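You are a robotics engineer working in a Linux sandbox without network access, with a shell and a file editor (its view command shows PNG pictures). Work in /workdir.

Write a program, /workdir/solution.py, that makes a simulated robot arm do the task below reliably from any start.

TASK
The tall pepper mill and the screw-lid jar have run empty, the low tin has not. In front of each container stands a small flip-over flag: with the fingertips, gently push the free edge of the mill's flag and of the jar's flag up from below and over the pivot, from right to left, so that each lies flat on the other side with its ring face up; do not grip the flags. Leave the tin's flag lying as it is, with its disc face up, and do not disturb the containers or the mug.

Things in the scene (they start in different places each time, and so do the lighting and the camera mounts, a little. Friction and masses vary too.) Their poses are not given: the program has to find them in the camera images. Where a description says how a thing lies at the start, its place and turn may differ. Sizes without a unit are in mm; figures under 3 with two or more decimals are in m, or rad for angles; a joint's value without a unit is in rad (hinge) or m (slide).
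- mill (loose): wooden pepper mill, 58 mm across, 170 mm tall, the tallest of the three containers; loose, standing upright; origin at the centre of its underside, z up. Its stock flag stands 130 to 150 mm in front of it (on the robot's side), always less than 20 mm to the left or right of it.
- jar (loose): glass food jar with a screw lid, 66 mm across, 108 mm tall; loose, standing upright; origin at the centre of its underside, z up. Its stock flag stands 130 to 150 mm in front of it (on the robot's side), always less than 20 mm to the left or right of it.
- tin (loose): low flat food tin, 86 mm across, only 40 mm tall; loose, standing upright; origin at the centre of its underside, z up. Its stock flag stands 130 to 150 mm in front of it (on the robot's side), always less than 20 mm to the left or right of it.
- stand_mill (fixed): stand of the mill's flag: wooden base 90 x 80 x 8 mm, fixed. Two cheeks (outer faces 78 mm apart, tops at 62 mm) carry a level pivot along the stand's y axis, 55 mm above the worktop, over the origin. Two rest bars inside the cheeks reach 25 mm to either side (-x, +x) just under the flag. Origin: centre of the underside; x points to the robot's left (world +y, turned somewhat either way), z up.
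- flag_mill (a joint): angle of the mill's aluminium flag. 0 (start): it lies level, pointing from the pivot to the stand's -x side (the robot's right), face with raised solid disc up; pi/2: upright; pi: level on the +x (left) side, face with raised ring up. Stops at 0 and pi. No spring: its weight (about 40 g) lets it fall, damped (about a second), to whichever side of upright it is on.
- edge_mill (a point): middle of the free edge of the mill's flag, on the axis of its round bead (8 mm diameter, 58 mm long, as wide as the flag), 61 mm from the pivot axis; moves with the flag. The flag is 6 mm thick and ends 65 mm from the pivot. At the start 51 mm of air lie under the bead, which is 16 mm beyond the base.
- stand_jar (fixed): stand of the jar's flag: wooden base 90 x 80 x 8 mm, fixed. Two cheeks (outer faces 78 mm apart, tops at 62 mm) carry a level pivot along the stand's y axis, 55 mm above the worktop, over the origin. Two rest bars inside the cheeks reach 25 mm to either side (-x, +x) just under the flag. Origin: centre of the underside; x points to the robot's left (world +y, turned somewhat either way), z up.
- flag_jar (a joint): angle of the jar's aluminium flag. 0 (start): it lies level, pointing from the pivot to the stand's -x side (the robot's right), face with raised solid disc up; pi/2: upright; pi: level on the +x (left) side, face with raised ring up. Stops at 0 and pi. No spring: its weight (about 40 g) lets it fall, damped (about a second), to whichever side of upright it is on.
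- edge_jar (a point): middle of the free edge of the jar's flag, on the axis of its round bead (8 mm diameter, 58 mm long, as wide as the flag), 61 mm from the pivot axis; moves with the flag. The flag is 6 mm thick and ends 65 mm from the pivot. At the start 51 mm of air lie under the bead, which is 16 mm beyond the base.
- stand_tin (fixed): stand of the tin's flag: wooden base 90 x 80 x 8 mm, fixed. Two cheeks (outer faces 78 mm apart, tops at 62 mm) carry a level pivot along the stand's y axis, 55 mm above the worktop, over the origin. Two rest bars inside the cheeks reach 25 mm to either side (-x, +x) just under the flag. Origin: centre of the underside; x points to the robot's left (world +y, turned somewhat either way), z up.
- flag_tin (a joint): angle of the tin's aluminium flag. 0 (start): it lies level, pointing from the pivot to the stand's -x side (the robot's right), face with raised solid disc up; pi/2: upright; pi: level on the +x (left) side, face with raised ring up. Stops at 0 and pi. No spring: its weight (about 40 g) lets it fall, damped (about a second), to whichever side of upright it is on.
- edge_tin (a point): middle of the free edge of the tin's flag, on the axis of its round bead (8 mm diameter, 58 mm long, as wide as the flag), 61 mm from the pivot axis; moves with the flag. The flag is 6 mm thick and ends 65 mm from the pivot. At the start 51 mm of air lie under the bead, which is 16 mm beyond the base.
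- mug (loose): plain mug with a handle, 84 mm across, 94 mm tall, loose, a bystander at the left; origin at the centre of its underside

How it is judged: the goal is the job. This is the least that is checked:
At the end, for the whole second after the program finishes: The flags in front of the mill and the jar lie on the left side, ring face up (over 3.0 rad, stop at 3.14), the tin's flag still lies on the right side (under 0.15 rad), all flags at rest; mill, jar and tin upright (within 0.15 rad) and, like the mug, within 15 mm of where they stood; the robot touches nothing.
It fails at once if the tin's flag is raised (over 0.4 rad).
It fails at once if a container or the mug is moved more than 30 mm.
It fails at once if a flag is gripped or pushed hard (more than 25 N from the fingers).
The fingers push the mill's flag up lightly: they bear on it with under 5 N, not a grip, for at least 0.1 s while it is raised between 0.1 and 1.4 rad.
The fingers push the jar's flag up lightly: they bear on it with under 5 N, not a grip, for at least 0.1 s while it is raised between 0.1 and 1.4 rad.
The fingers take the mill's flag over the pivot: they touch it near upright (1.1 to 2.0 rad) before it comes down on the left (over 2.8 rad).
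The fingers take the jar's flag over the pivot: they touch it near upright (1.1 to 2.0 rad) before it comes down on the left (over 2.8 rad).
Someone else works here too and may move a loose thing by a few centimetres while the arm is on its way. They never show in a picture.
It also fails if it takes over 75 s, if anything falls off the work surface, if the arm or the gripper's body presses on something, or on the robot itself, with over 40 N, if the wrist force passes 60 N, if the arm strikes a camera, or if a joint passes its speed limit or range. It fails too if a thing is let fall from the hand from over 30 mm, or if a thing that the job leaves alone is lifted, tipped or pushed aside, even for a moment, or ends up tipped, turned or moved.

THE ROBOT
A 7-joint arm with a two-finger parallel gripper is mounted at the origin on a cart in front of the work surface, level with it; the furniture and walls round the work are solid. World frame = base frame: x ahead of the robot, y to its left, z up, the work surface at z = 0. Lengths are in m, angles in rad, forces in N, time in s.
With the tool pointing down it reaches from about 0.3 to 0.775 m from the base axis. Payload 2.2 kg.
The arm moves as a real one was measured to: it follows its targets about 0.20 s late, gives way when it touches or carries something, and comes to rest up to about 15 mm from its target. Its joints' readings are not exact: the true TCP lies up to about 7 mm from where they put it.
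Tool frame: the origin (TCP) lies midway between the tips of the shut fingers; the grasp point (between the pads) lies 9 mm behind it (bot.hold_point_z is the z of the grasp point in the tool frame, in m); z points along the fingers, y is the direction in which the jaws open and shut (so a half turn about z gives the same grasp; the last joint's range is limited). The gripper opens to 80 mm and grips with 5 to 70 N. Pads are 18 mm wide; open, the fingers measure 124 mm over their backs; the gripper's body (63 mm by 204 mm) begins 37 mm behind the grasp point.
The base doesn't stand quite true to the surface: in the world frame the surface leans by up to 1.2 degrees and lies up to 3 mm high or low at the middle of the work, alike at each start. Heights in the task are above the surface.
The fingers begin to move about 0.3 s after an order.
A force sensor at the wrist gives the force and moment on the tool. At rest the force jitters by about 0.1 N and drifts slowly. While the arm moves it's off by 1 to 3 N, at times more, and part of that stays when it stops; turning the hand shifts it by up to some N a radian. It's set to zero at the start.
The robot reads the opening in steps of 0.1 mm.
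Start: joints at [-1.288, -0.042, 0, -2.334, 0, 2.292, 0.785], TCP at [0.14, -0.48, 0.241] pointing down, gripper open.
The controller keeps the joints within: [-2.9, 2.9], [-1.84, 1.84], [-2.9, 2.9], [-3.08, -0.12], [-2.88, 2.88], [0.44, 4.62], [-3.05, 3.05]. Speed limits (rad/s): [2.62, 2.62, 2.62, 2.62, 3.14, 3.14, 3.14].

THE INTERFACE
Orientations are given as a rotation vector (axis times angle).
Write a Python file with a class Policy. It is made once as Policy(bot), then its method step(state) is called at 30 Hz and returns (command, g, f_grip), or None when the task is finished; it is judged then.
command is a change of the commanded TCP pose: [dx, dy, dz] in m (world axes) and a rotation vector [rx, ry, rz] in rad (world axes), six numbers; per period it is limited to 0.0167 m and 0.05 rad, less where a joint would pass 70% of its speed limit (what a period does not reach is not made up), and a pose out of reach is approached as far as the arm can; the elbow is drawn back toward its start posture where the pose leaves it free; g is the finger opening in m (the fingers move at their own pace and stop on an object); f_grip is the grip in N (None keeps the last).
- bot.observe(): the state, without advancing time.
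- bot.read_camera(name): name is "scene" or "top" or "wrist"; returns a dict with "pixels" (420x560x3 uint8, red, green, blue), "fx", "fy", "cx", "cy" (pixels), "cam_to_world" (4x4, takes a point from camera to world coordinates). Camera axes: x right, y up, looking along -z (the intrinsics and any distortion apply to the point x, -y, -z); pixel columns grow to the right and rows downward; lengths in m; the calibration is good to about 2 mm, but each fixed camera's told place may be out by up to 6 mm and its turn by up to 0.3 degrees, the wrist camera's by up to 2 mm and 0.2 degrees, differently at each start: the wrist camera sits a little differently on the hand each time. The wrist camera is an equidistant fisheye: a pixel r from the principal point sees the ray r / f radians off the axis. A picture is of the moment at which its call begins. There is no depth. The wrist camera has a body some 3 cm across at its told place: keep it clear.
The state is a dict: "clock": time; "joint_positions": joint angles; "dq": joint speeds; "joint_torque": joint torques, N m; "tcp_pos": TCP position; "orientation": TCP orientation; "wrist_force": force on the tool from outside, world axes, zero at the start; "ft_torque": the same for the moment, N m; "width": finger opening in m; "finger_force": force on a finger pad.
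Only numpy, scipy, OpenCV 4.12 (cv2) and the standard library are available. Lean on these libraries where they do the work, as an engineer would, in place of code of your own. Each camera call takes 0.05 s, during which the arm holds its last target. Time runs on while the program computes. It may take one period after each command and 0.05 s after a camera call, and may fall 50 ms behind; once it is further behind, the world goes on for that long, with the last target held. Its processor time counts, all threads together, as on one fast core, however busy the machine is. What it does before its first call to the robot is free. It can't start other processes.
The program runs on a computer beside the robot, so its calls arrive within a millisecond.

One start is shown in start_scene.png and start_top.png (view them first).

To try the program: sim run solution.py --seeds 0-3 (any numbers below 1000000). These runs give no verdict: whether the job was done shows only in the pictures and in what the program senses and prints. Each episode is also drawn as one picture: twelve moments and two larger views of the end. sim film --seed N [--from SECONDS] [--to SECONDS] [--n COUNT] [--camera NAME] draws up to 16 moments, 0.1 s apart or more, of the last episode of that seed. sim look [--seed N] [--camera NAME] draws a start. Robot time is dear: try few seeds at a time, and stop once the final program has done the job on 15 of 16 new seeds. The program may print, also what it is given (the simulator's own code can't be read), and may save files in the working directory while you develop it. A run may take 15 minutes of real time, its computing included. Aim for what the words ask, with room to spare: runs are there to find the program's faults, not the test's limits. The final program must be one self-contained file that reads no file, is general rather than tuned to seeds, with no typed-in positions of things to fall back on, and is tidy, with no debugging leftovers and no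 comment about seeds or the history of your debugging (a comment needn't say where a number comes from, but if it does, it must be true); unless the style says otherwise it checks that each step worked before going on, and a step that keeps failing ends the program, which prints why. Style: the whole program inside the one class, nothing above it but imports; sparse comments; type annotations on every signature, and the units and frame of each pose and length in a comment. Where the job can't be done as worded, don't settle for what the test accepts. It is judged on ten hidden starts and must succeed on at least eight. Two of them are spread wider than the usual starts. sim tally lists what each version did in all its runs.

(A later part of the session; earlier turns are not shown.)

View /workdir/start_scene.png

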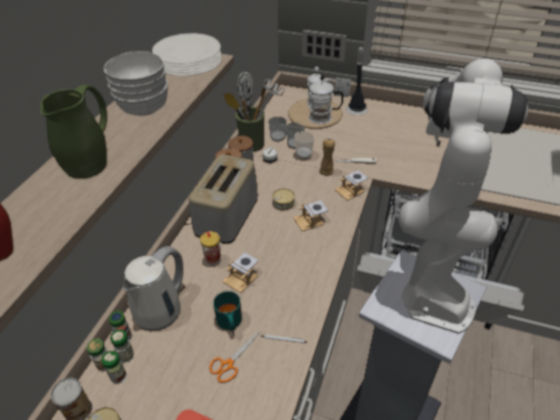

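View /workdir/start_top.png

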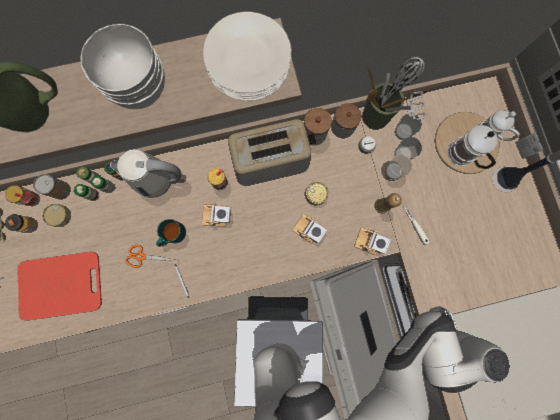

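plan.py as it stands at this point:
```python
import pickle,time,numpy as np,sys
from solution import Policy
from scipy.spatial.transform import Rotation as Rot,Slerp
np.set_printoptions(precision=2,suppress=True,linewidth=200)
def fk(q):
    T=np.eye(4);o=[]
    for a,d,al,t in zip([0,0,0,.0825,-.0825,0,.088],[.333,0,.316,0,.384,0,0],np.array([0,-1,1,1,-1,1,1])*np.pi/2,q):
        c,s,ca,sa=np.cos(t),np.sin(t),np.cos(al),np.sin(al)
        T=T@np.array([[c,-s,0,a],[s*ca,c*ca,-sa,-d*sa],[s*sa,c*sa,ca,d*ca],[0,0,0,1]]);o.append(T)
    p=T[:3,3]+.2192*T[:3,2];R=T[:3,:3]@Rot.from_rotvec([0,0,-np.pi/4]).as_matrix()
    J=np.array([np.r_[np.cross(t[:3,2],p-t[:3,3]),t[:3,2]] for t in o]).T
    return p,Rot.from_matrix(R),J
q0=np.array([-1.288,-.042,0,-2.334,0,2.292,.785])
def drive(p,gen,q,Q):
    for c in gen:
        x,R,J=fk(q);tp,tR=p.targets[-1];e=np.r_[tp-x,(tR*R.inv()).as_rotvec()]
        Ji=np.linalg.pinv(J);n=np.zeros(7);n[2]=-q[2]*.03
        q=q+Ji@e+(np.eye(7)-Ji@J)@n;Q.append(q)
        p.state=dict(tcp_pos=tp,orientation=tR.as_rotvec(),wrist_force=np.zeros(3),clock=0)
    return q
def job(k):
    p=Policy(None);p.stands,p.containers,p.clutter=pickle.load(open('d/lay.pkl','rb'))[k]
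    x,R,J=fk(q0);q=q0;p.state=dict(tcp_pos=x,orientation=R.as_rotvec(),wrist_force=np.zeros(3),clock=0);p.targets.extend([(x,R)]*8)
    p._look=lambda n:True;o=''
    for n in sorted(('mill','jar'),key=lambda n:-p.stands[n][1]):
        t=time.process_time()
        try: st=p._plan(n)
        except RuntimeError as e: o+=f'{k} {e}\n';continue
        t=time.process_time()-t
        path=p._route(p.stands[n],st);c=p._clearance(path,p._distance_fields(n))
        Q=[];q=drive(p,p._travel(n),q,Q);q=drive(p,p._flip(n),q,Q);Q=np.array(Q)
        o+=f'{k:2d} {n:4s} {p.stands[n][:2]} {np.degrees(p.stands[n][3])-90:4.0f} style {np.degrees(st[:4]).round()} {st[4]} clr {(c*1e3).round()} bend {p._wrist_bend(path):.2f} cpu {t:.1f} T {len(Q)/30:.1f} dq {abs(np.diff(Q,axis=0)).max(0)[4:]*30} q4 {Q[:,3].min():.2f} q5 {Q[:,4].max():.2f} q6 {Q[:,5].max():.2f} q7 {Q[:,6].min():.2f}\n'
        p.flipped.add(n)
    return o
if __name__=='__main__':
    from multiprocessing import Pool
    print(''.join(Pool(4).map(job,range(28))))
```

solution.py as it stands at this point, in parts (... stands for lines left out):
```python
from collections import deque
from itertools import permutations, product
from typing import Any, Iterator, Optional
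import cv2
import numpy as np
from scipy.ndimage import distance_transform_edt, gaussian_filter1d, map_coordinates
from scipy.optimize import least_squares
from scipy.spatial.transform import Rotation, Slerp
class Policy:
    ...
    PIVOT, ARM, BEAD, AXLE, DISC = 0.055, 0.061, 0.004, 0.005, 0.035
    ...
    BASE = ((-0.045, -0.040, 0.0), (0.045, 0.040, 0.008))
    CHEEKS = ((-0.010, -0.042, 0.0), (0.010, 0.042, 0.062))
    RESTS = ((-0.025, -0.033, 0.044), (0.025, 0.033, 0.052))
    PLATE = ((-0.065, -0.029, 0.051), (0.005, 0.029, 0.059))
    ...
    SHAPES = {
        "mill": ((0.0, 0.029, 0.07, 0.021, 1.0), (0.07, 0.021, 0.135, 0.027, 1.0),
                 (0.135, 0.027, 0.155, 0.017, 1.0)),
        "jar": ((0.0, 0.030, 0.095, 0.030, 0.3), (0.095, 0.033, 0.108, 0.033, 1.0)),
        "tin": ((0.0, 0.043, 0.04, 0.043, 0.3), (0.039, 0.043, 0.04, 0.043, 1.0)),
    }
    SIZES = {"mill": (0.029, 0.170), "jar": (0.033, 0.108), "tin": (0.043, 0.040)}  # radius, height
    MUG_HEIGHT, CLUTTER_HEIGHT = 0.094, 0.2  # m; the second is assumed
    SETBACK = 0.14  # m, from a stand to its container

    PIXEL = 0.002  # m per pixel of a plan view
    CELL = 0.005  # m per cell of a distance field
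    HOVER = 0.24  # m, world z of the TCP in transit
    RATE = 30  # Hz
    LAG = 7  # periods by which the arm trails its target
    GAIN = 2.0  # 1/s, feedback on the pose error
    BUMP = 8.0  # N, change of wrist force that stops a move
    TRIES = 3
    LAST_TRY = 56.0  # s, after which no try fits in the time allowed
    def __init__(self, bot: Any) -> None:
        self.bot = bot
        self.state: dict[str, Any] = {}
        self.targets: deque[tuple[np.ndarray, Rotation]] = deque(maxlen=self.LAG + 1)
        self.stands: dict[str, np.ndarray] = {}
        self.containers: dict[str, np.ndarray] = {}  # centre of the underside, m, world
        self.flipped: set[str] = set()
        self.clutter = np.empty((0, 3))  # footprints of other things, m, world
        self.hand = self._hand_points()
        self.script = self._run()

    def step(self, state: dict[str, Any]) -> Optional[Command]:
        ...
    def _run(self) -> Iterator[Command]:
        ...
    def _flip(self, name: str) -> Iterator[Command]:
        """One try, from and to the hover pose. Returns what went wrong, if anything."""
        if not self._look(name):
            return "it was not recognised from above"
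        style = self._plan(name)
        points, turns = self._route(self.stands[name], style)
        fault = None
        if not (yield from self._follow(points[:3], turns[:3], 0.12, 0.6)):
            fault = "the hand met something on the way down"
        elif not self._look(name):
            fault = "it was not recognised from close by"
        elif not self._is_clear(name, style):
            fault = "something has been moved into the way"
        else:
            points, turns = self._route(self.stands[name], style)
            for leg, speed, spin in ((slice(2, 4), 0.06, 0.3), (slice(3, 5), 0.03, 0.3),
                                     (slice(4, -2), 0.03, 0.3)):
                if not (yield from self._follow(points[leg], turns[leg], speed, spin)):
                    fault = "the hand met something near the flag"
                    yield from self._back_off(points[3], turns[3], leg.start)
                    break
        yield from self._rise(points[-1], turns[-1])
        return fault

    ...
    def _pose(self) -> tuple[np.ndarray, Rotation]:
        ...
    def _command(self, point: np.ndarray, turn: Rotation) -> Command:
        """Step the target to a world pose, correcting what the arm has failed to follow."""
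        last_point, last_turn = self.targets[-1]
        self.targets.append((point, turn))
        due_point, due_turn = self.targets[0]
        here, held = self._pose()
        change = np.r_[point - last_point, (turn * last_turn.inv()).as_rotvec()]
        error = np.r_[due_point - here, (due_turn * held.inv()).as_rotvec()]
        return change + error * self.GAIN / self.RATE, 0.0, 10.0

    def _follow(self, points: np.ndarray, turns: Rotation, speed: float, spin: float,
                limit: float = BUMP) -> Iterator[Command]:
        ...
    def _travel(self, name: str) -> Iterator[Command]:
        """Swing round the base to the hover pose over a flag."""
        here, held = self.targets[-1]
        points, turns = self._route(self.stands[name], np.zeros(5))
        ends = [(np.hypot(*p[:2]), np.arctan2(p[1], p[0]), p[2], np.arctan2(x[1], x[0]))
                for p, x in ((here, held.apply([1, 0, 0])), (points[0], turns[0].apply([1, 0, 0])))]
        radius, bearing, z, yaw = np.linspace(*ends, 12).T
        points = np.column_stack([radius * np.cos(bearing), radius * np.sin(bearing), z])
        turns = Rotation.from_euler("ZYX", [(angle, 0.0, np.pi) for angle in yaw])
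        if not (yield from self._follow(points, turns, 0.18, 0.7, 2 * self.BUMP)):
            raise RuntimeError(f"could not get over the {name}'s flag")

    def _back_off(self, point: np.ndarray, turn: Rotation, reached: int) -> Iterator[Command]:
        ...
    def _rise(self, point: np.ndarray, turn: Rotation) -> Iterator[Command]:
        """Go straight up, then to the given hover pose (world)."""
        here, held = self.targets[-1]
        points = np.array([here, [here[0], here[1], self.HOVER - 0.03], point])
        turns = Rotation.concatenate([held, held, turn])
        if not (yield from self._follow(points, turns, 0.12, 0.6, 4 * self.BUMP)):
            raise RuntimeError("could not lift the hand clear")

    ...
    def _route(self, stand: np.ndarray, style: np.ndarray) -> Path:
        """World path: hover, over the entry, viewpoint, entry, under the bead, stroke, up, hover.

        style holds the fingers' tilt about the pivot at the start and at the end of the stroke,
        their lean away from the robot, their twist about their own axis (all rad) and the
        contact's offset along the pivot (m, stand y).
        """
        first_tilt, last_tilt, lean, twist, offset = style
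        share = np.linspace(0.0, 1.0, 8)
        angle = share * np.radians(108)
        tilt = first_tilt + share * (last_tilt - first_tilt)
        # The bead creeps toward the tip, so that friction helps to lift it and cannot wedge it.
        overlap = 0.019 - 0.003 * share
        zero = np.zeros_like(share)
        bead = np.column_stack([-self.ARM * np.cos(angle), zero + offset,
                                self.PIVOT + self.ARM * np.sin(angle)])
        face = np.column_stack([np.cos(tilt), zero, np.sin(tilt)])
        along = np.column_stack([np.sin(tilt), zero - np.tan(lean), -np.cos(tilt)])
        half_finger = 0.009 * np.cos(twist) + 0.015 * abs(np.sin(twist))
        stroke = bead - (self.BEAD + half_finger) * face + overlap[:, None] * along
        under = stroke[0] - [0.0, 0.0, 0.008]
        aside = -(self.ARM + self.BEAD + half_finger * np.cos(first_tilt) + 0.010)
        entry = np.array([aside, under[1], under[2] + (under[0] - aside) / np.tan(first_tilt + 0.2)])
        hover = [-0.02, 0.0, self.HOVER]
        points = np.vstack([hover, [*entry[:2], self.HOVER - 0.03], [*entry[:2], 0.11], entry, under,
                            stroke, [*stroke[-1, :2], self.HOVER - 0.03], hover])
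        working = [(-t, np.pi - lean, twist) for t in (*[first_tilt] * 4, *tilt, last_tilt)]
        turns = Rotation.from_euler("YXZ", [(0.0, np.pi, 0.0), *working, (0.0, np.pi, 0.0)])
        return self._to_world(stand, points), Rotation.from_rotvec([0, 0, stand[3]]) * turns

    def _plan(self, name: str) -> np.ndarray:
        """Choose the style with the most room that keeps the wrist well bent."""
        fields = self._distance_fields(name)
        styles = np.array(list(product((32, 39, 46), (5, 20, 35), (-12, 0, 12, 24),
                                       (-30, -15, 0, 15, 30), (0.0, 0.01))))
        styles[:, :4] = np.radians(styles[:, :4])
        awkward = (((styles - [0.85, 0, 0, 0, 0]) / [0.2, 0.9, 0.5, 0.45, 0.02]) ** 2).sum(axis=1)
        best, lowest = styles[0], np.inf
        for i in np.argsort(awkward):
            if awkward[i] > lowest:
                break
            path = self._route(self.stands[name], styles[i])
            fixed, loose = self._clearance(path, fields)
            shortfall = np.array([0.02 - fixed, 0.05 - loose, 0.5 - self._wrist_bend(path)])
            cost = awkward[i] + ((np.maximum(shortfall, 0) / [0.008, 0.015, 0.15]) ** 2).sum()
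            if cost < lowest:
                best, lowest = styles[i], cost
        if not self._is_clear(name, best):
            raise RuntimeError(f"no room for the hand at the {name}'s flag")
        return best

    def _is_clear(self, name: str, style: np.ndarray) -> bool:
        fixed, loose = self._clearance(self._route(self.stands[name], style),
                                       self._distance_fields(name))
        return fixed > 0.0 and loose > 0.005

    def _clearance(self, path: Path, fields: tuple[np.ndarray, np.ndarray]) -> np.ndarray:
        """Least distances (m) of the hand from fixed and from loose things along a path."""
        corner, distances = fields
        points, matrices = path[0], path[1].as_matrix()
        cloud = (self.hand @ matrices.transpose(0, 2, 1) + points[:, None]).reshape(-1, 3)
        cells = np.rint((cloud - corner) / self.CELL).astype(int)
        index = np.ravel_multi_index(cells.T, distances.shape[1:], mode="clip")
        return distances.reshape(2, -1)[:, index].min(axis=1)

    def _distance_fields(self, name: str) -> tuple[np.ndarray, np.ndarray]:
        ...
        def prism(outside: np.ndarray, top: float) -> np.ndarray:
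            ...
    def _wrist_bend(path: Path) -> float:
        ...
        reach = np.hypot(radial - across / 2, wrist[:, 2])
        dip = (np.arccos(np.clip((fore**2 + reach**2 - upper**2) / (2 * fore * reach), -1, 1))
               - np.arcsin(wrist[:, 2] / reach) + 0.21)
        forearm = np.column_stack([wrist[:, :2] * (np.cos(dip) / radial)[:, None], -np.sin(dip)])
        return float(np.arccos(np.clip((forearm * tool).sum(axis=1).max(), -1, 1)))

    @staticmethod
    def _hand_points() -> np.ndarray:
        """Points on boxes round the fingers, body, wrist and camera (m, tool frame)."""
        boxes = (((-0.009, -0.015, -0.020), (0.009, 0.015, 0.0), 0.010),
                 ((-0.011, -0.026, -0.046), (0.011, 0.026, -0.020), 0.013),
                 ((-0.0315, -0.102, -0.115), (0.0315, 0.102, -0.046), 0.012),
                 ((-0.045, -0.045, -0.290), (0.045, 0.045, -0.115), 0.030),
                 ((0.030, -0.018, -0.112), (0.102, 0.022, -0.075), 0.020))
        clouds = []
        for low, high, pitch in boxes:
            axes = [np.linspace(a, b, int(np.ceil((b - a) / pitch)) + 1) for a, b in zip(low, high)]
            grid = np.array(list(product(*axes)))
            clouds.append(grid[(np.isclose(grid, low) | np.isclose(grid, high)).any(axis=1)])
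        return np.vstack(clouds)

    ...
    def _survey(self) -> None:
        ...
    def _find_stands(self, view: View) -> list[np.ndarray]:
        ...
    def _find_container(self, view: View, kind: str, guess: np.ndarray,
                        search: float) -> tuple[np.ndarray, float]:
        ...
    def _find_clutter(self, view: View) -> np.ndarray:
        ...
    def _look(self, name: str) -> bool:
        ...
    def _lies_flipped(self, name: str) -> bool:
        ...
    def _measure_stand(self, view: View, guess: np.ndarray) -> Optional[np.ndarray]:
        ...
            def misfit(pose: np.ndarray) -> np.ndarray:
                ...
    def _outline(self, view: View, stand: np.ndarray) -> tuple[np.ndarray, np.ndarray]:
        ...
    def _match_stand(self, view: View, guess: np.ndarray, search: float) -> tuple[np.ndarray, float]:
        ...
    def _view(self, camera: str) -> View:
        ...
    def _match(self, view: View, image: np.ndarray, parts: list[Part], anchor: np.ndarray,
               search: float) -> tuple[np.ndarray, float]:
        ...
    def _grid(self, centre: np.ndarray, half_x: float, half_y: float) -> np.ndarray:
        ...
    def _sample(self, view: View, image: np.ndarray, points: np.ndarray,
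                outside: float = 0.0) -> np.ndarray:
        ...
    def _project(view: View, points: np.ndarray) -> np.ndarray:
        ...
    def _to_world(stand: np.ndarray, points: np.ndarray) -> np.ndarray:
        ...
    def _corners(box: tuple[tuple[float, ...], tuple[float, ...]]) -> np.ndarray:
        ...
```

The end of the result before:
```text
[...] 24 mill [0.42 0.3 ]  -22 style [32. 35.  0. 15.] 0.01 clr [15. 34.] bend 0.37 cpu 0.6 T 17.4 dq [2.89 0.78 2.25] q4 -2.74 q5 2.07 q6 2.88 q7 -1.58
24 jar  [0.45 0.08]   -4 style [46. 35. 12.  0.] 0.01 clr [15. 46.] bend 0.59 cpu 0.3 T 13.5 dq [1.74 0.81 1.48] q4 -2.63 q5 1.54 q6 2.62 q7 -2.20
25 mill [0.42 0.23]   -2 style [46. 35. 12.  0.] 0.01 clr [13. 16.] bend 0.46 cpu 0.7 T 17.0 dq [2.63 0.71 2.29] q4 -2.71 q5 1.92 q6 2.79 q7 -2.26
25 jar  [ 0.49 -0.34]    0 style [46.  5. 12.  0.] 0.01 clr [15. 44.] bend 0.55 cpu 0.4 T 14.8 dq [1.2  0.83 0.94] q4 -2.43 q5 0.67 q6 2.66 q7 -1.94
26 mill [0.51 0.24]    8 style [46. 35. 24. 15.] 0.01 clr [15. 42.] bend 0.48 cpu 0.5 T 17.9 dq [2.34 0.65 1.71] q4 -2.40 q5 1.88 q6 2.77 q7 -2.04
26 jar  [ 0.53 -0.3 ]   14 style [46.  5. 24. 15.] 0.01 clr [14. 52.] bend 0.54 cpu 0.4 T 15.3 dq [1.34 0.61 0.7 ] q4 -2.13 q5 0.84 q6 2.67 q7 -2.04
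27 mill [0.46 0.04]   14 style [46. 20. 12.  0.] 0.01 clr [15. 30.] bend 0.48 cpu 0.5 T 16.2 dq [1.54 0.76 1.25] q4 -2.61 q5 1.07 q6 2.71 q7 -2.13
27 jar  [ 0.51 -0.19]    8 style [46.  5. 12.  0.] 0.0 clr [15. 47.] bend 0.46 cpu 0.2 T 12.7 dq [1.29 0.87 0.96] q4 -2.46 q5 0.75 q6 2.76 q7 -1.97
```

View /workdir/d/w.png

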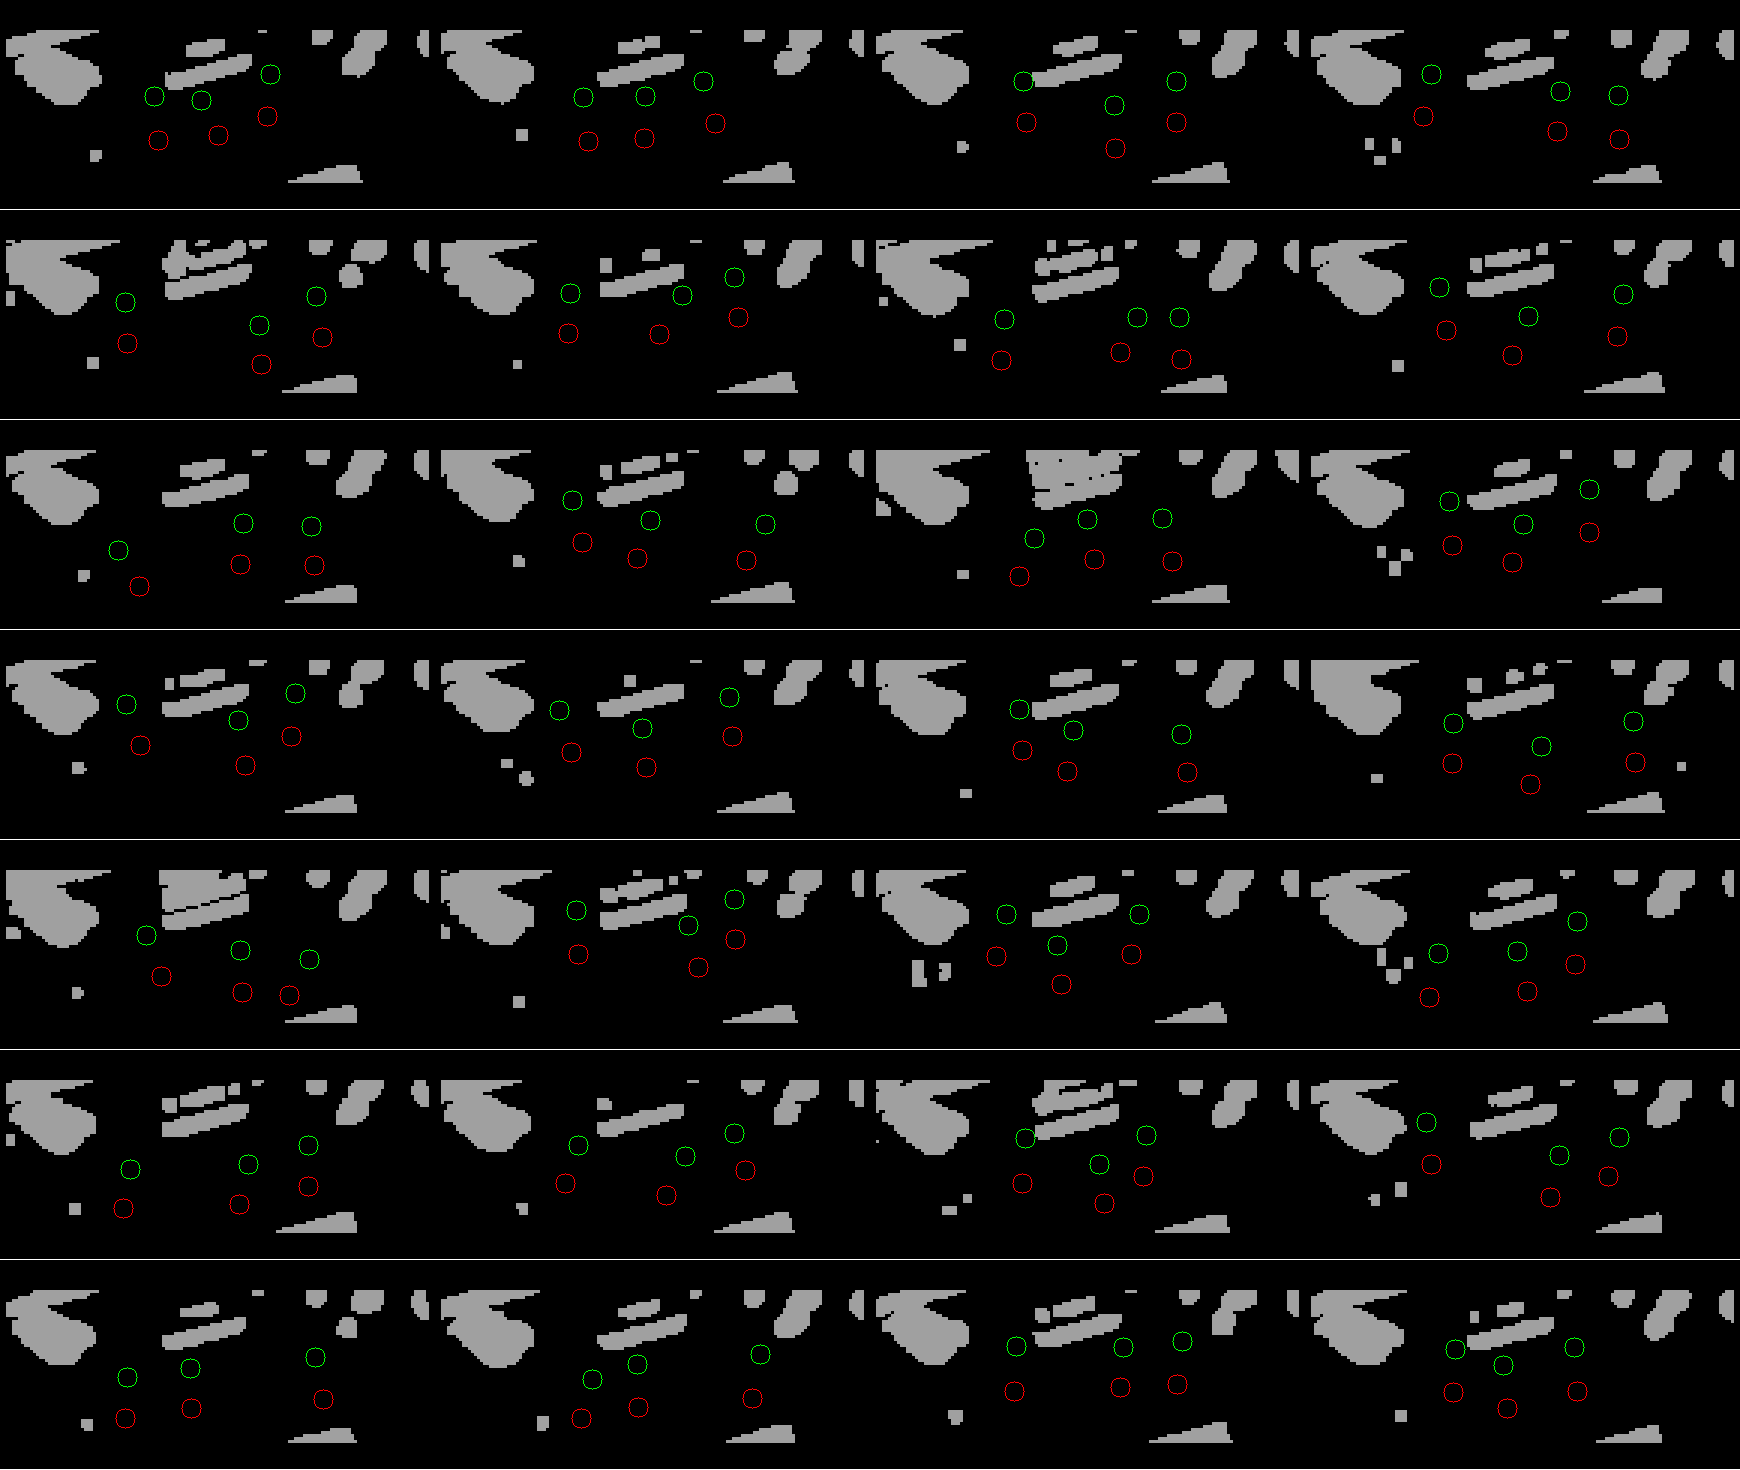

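```bash
cd /workdir; python3 - <<'E'
s=open('solution.py').read()
def rep(a,b):
    global s
    assert s.count(a)==1,a
    s=s.replace(a,b)
def between(a,b,new):
    global s
    i=s.index(a);j=s.index(b,i);s=s[:i]+new+s[j:]
rep("        self.hand = self._hand_points()\n","        self.hands = {opening: self._hand_points(opening) for opening in self.OPENINGS}\n        self.opening = 0.0  # m, commanded\n")
rep("    PIXEL = 0.002","    OPENINGS = (0.0, 0.08)  # m: shut, or spread to push with the far fingertip where room is short\n    PIXEL = 0.002")
rep("self.RATE, 0.0, 10.0","self.RATE, self.opening, 10.0")
rep("np.zeros(5)","np.zeros(6)")
rep("        style = self._plan(name)\n","        style = self._plan(name)\n        self.opening = float(style[5])\n")
rep("turns[:3], 0.12, 0.6)","turns[:3], 0.1, 0.4)")
rep("turns, 0.12, 0.6, 4 * self.BUMP","turns, 0.1, 0.4, 4 * self.BUMP")
rep('''(all rad) and the
        contact's offset along the pivot (m, stand y).''','''(all rad), the
        contact's offset along the pivot (m, stand y) and the finger opening (m).''')
rep("twist, offset = style","twist, offset, opening = style")
rep("0.015 * abs(np.sin(twist))","(0.0075 if opening else 0.015) * abs(np.sin(twist))")
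rep('''        return self._to_world(stand, points), Rot''','''        if opening:
            points[1:-1] -= turns[1:-1].apply([0.0, opening / 2 + 0.0075, 0.0])
        return self._to_world(stand, points), Rot''')
rep("(0.0, 0.01))))","(0.0, 0.01), self.OPENINGS)))")
rep("        awkward = (((styles - [0.85, 0, 0, 0, 0]) / [0.2, 0.9, 0.5, 0.45, 0.02]) ** 2).sum(axis=1)",
"        ideal, tolerance = [0.85, 0, 0, 0, 0, 0], [0.2, 0.9, 0.5, 0.45, 0.02, 0.04]\n        awkward = (((styles - ideal) / tolerance) ** 2).sum(axis=1)")
rep("self._clearance(path, fields)","self._clearance(path, styles[i, 5], fields)")
rep("self._route(self.stands[name], style),\n","self._route(self.stands[name], style), style[5],\n")
rep("def _clearance(self, path: Path, fields: tuple","def _clearance(self, path: Path, opening: float,\n                   fields: tuple")
rep("(self.hand @ matrices.transpose(0, 2, 1) + points[:, None]).reshape(-1, 3)","(self.hands[opening] @ matrices.transpose(0, 2, 1) + points[:, None]).reshape(-1, 3)")
rep("def _hand_points() ->","def _hand_points(opening: float) ->")
rep('''        boxes = (((-0.009, -0.015, -0.020), (0.009, 0.015, 0.0), 0.010),
                 ((-0.011, -0.026, -0.046), (0.011, 0.026, -0.020), 0.013),
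                 ((-0.0315''','''        gap = opening / 2
        boxes = (((-0.009, gap, -0.020), (0.009, gap + 0.015, 0.0), 0.010),
                 ((-0.009, -gap - 0.015, -0.020), (0.009, -gap, 0.0), 0.010),
                 ((-0.011, gap, -0.046), (0.011, gap + 0.026, -0.020), 0.013),
                 ((-0.011, -gap - 0.026, -0.046), (0.011, -gap, -0.020), 0.013),
                 ((-0.0315''')
open('solution.py','w').write(s)
E
sed -i 's/p._clearance(path,/p._clearance(path,st[5],/; s/{st\[4\]}/{st[4:]}/; s/ q4 {/ @{abs(np.diff(Q,axis=0)).max(1).argmax()\/30:.1f} q4 {/' plan.py; OMP_NUM_THREADS=1 python3 plan.py
```

```text
 0 jar  [ 0.5  -0.01]   32 style [32. 20. 12.  0.] [0.01 0.  ] clr [11. 38.] bend 0.68 cpu 0.8 T 17.6 dq [0.74 0.51 0.68] @16.3 q4 -2.39 q5 0.69 q6 2.49 q7 -2.08
 0 mill [ 0.56 -0.17]    6 style [46. 20. 24. 15.] [0.01 0.  ] clr [15. 35.] bend 0.60 cpu 0.5 T 15.2 dq [0.92 0.27 0.48] @13.3 q4 -2.31 q5 1.06 q6 2.60 q7 -1.84
 1 mill [0.48 0.21]    2 style [39. 35. 12.  0.] [0.01 0.  ] clr [15. 34.] bend 0.53 cpu 0.5 T 18.3 dq [1.39 0.39 1.17] @16.6 q4 -2.52 q5 1.65 q6 2.69 q7 -2.10
 1 jar  [0.49 0.02]   -2 style [46. 20. 12.  0.] [0. 0.] clr [15. 45.] bend 0.41 cpu 0.3 T 14.2 dq [1.32 0.49 1.06] @12.8 q4 -2.52 q5 1.29 q6 2.79 q7 -2.09
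 2 mill [0.54 0.2 ]  -18 style [46. 20.  0. 15.] [0.01 0.  ] clr [15. 34.] bend 0.46 cpu 0.5 T 18.1 dq [1.02 0.39 0.82] @6.4 q4 -2.42 q5 1.64 q6 2.73 q7 -1.59
 2 jar  [ 0.54 -0.3 ]   -2 style [46.  5. 12.  0.] [0. 0.] clr [15. 52.] bend 0.57 cpu 0.2 T 15.5 dq [0.76 0.63 0.62] @14.5 q4 -2.10 q5 0.74 q6 2.65 q7 -1.84
 3 jar  [0.56 0.32]  -14 style [46.  5.  0.  0.] [0.01 0.  ] clr [20. 37.] bend 0.47 cpu 0.2 T 18.1 dq [1.29 0.46 1.24] @7.4 q4 -2.33 q5 1.68 q6 2.70 q7 -1.73
 3 mill [ 0.51 -0.12]    8 style [46.  5.  0.  0.] [0.01 0.08] clr [16. 44.] bend 0.55 cpu 0.7 T 15.3 dq [0.44 0.59 0.67] @1.3 q4 -2.48 q5 0.62 q6 2.64 q7 -1.94
 4 jar  [ 0.43 -0.15]    6 style [46. 20. 12.  0.] [0. 0.] clr [15. 42.] bend 0.60 cpu 0.3 T 17.4 dq [0.83 0.52 0.74] @16.0 q4 -2.51 q5 0.81 q6 2.57 q7 -2.10
 4 mill [ 0.53 -0.35]   26 style [46.  5.  0.  0.] [0.   0.08] clr [19. 46.] bend 0.84 cpu 0.6 T 13.9 dq [4604.83 1227.96 1350.09] @6.7 q4 -124.13 q5 11.64 q6 8.16 q7 -10.19
 5 jar  [0.54 0.27]  -12 style [46.  5.  0.  0.] [0.01 0.  ] clr [20. 34.] bend 0.48 cpu 0.3 T 17.7 dq [1.15 0.41 1.11] @6.9 q4 -2.35 q5 1.62 q6 2.69 q7 -1.79
 5 mill [ 0.53 -0.03]   -8 style [46. 35. 24. 15.] [0.01 0.  ] clr [14. 32.] bend 0.61 cpu 0.6 T 16.5 dq [1.18 0.33 0.77] @14.5 q4 -2.44 q5 1.67 q6 2.62 q7 -2.02
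 6 mill [0.45 0.28]   -6 style [46. 35.  0.  0.] [0.   0.08] clr [19. 45.] bend 0.52 cpu 0.8 T 18.9 dq [1.4  0.44 1.2 ] @17.2 q4 -2.67 q5 1.78 q6 2.71 q7 -2.01
 6 jar  [ 0.45 -0.32]   18 style [46.  5. 12. 15.] [0.01 0.  ] clr [15. 38.] bend 0.59 cpu 0.4 T 16.7 dq [0.61 0.63 0.7 ] @1.7 q4 -2.27 q5 0.51 q6 2.61 q7 -1.88
 7 mill [0.55 0.25]    4 style [46.  5.  0.  0.] [0.   0.08] clr [19. 50.] bend 0.57 cpu 0.6 T 17.7 dq [0.84 0.43 0.81] @6.5 q4 -2.33 q5 1.26 q6 2.61 q7 -1.79
 7 jar  [ 0.53 -0.32]    4 style [46.  5. 12.  0.] [0.01 0.  ] clr [15. 41.] bend 0.59 cpu 0.3 T 15.9 dq [0.8  0.56 0.63] @14.9 q4 -2.08 q5 0.65 q6 2.62 q7 -1.91
 8 jar  [0.39 0.25]   24 style [46. 35. 12.  0.] [0. 0.] clr [15. 44.] bend 0.62 cpu 0.2 T 18.8 dq [1.06 0.48 0.88] @17.1 q4 -2.56 q5 1.39 q6 2.57 q7 -2.15
 8 mill [ 0.46 -0.33]   -6 style [46. 35. 24. 15.] [0. 0.] clr [13. 45.] bend 0.91 cpu 0.4 T 18.3 dq [0.63 0.32 0.31] @16.4 q4 -2.45 q5 1.01 q6 2.31 q7 -1.84
 9 mill [0.54 0.23]    0 style [32. 35. 12.  0.] [0.01 0.  ] clr [15. 30.] bend 0.52 cpu 0.8 T 18.4 dq [1.33 0.43 1.2 ] @16.6 q4 -2.35 q5 1.49 q6 2.72 q7 -1.87
 9 jar  [0.49 0.04]  -30 style [46. 35. 12.  0.] [0. 0.] clr [14. 45.] bend 0.43 cpu 0.5 T 15.0 dq [1.92 0.54 1.69] @13.2 q4 -2.69 q5 2.01 q6 2.83 q7 -2.24
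10 jar  [ 0.48 -0.03]   12 style [39. 20. 12.  0.] [0.01 0.  ] clr [15. 35.] bend 0.55 cpu 0.5 T 17.3 dq [0.97 0.47 0.78] @15.9 q4 -2.50 q5 0.93 q6 2.64 q7 -2.07
10 mill [ 0.48 -0.29]   -2 style [46. 35. 12. 15.] [0. 0.] clr [15. 45.] bend 0.95 cpu 0.3 T 15.7 dq [0.52 0.44 0.27] @14.1 q4 -2.36 q5 0.75 q6 2.30 q7 -1.69
11 jar  [0.53 0.23]    8 style [39. 35. 24. 15.] [0.01 0.  ] clr [15. 34.] bend 0.50 cpu 0.7 T 19.5 dq [1.45 0.42 1.03] @17.4 q4 -2.35 q5 1.82 q6 2.75 q7 -2.02
11 mill [ 0.57 -0.23]  -10 style [46. 20. 24. 15.] [0.01 0.  ] clr [15. 51.] bend 0.50 cpu 0.4 T 16.8 dq [1.05 0.36 0.61] @14.9 q4 -2.16 q5 1.19 q6 2.70 q7 -1.77
12 mill [ 0.5 -0.1]    0 style [ 39.  20.   0. -15.] [0.01 0.  ] clr [15. 30.] bend 0.72 cpu 0.6 T 17.1 dq [0.54 0.56 0.77] @15.8 q4 -2.33 q5 0.71 q6 2.45 q7 -2.09
12 jar  [ 0.59 -0.25]   12 style [46.  5. 12. 15.] [0.01 0.08] clr [15. 45.] bend 0.56 cpu 0.8 T 13.9 dq [0.61 0.47 0.64] @0.5 q4 -2.29 q5 0.64 q6 2.65 q7 -1.68
13 mill [0.54 0.26]   16 style [32.  5.  0.  0.] [0.01 0.08] clr [20. 39.] bend 0.60 cpu 1.0 T 17.4 dq [0.78 0.35 0.79] @6.5 q4 -2.33 q5 0.91 q6 2.60 q7 -1.62
13 jar  [0.49 0.01]  -12 style [46.  5.  0.  0.] [0. 0.] clr [19. 35.] bend 0.51 cpu 0.2 T 13.9 dq [0.73 0.53 0.76] @2.8 q4 -2.44 q5 1.17 q6 2.68 q7 -1.90
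14 no room for the hand at the mill's flag
14 jar  [0.48 0.06]   -2 style [46. 20. 12.  0.] [0. 0.] clr [15. 43.] bend 0.37 cpu 0.4 T 17.2 dq [1.42 0.47 1.14] @15.8 q4 -2.56 q5 1.40 q6 2.84 q7 -2.13
15 jar  [0.51 0.23]    0 style [46.  5.  0.  0.] [0.01 0.  ] clr [20. 33.] bend 0.54 cpu 0.3 T 17.3 dq [0.86 0.45 0.85] @6.3 q4 -2.33 q5 1.33 q6 2.65 q7 -1.82
15 mill [ 0.51 -0.38]  -16 style [46. 35. 12. 15.] [0.01 0.  ] clr [15. 45.] bend 1.01 cpu 0.4 T 17.8 dq [0.55 0.35 0.37] @16.1 q4 -2.17 q5 0.80 q6 2.26 q7 -1.56
16 jar  [0.5  0.18]   20 style [32.  5.  0.  0.] [0.01 0.  ] clr [20. 31.] bend 0.58 cpu 0.8 T 16.5 dq [0.62 0.46 0.66] @5.7 q4 -2.34 q5 0.78 q6 2.62 q7 -1.70
16 mill [ 0.44 -0.09]  -18 style [ 32.  35.  12. -15.] [0.01 0.  ] clr [ 9. 37.] bend 0.60 cpu 1.0 T 15.2 dq [0.94 0.44 1.22] @3.0 q4 -2.64 q5 1.40 q6 2.55 q7 -2.43
17 mill [0.57 0.24]   12 style [46. 35. 12. 15.] [0.01 0.08] clr [15. 30.] bend 0.60 cpu 1.5 T 19.4 dq [1.04 0.28 0.62] @17.3 q4 -2.33 q5 1.40 q6 2.60 q7 -1.71
17 jar  [ 0.62 -0.28]   -8 style [46.  5.  0.  0.] [0.   0.08] clr [19. 45.] bend 0.82 cpu 0.7 T 15.6 dq [0.37 0.52 0.3 ] @14.6 q4 -1.91 q5 0.65 q6 2.40 q7 -1.67
18 mill [0.56 0.3 ]    6 style [ 32.  35.  12. -15.] [0.01 0.  ] clr [15. 10.] bend 0.53 cpu 1.2 T 19.1 dq [1.16 0.48 1.36] @7.1 q4 -2.33 q5 1.32 q6 2.73 q7 -1.98
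18 jar  [0.47 0.08]   10 style [46. 20. 12.  0.] [0. 0.] clr [15. 41.] bend 0.44 cpu 0.4 T 14.5 dq [1.22 0.5  0.98] @13.1 q4 -2.55 q5 1.21 q6 2.76 q7 -2.10
19 jar  [0.43 0.3 ]  -28 style [46. 35.  0.  0.] [0.01 0.  ] clr [19. 43.] bend 0.31 cpu 0.7 T 19.0 dq [2.47 0.68 2.26] @17.2 q4 -2.72 q5 2.39 q6 2.95 q7 -2.11
19 mill [ 0.44 -0.02]   -4 style [46. 20.  0.  0.] [0.01 0.08] clr [14. 60.] bend 0.53 cpu 1.1 T 14.9 dq [0.73 0.57 0.85] @0.9 q4 -2.72 q5 0.99 q6 2.63 q7 -2.05
20 mill [0.42 0.31]   -4 style [46. 35.  0.  0.] [0.   0.08] clr [19. 46.] bend 0.50 cpu 0.8 T 19.0 dq [1.47 0.44 1.27] @17.3 q4 -2.71 q5 1.85 q6 2.73 q7 -2.04
20 jar  [ 0.5  -0.31]   -2 style [46.  5. 12.  0.] [0. 0.] clr [15. 52.] bend 0.52 cpu 0.2 T 16.3 dq [0.86 0.58 0.64] @15.3 q4 -2.31 q5 0.72 q6 2.69 q7 -1.92
21 jar  [0.5  0.28]  -30 style [46. 35.  0.  0.] [0.01 0.  ] clr [19. 30.] bend 0.35 cpu 0.7 T 19.0 dq [1.95 0.62 1.81] @17.2 q4 -2.55 q5 2.22 q6 2.90 q7 -1.99
21 mill [ 0.46 -0.05]  -34 style [46. 35. 12.  0.] [0.01 0.  ] clr [15. 38.] bend 0.49 cpu 0.5 T 15.8 dq [1.6  0.49 1.39] @14.0 q4 -2.73 q5 1.85 q6 2.75 q7 -2.26
22 mill [0.5  0.21]   10 style [39. 35. 12.  0.] [0.01 0.  ] clr [15. 32.] bend 0.60 cpu 0.6 T 18.4 dq [1.14 0.37 0.93] @16.7 q4 -2.36 q5 1.40 q6 2.60 q7 -2.00
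22 jar  [ 0.44 -0.06]   -2 style [ 32.  20.  12. -15.] [0.01 0.  ] clr [15. 51.] bend 0.45 cpu 1.0 T 14.5 dq [0.91 0.52 1.1 ] @13.0 q4 -2.67 q5 1.15 q6 2.73 q7 -2.42
23 mill [0.57 0.3 ]    4 style [46.  5.  0.  0.] [0.01 0.08] clr [19. 35.] bend 0.59 cpu 1.4 T 18.2 dq [0.9  0.39 0.86] @7.0 q4 -2.33 q5 1.30 q6 2.59 q7 -1.74
23 jar  [ 0.46 -0.1 ]   -6 style [46. 20. 12.  0.] [0. 0.] clr [13. 43.] bend 0.48 cpu 0.5 T 15.5 dq [1.11 0.51 0.89] @14.1 q4 -2.55 q5 1.11 q6 2.72 q7 -2.10
24 mill [0.42 0.3 ]  -22 style [32. 35.  0. 15.] [0.01 0.  ] clr [15. 34.] bend 0.37 cpu 1.3 T 18.8 dq [1.93 0.54 1.52] @16.9 q4 -2.74 q5 2.07 q6 2.88 q7 -1.58
24 jar  [0.45 0.08]   -4 style [46. 35. 12.  0.] [0.01 0.  ] clr [15. 46.] bend 0.59 cpu 0.3 T 15.1 dq [1.17 0.52 0.99] @13.4 q4 -2.63 q5 1.53 q6 2.62 q7 -2.20
25 mill [0.42 0.23]   -2 style [39. 35.  0.  0.] [0.   0.08] clr [20. 45.] bend 0.57 cpu 0.8 T 18.2 dq [1.17 0.35 1.01] @16.5 q4 -2.75 q5 1.61 q6 2.64 q7 -1.99
25 jar  [ 0.49 -0.34]    0 style [46.  5. 12.  0.] [0.01 0.  ] clr [15. 44.] bend 0.55 cpu 0.2 T 16.0 dq [0.86 0.55 0.67] @15.0 q4 -2.43 q5 0.67 q6 2.66 q7 -1.94
26 mill [0.51 0.24]    8 style [46. 35. 24. 15.] [0.01 0.  ] clr [15. 42.] bend 0.48 cpu 0.6 T 19.8 dq [1.53 0.44 1.12] @17.6 q4 -2.40 q5 1.88 q6 2.77 q7 -2.04
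26 jar  [ 0.53 -0.3 ]   14 style [46.  5. 24. 15.] [0.01 0.  ] clr [14. 52.] bend 0.54 cpu 0.4 T 16.9 dq [0.92 0.42 0.53] @15.3 q4 -2.13 q5 0.84 q6 2.67 q7 -2.04
27 mill [0.46 0.04]   14 style [46. 20. 12.  0.] [0.01 0.  ] clr [15. 30.] bend 0.48 cpu 0.6 T 17.6 dq [1.06 0.49 0.86] @16.2 q4 -2.61 q5 1.07 q6 2.71 q7 -2.13
27 jar  [ 0.51 -0.19]    8 style [46.  5. 12.  0.] [0. 0.] clr [15. 47.] bend 0.46 cpu 0.2 T 14.0 dq [0.92 0.6  0.69] @13.0 q4 -2.46 q5 0.75 q6 2.76 q7 -1.97
```

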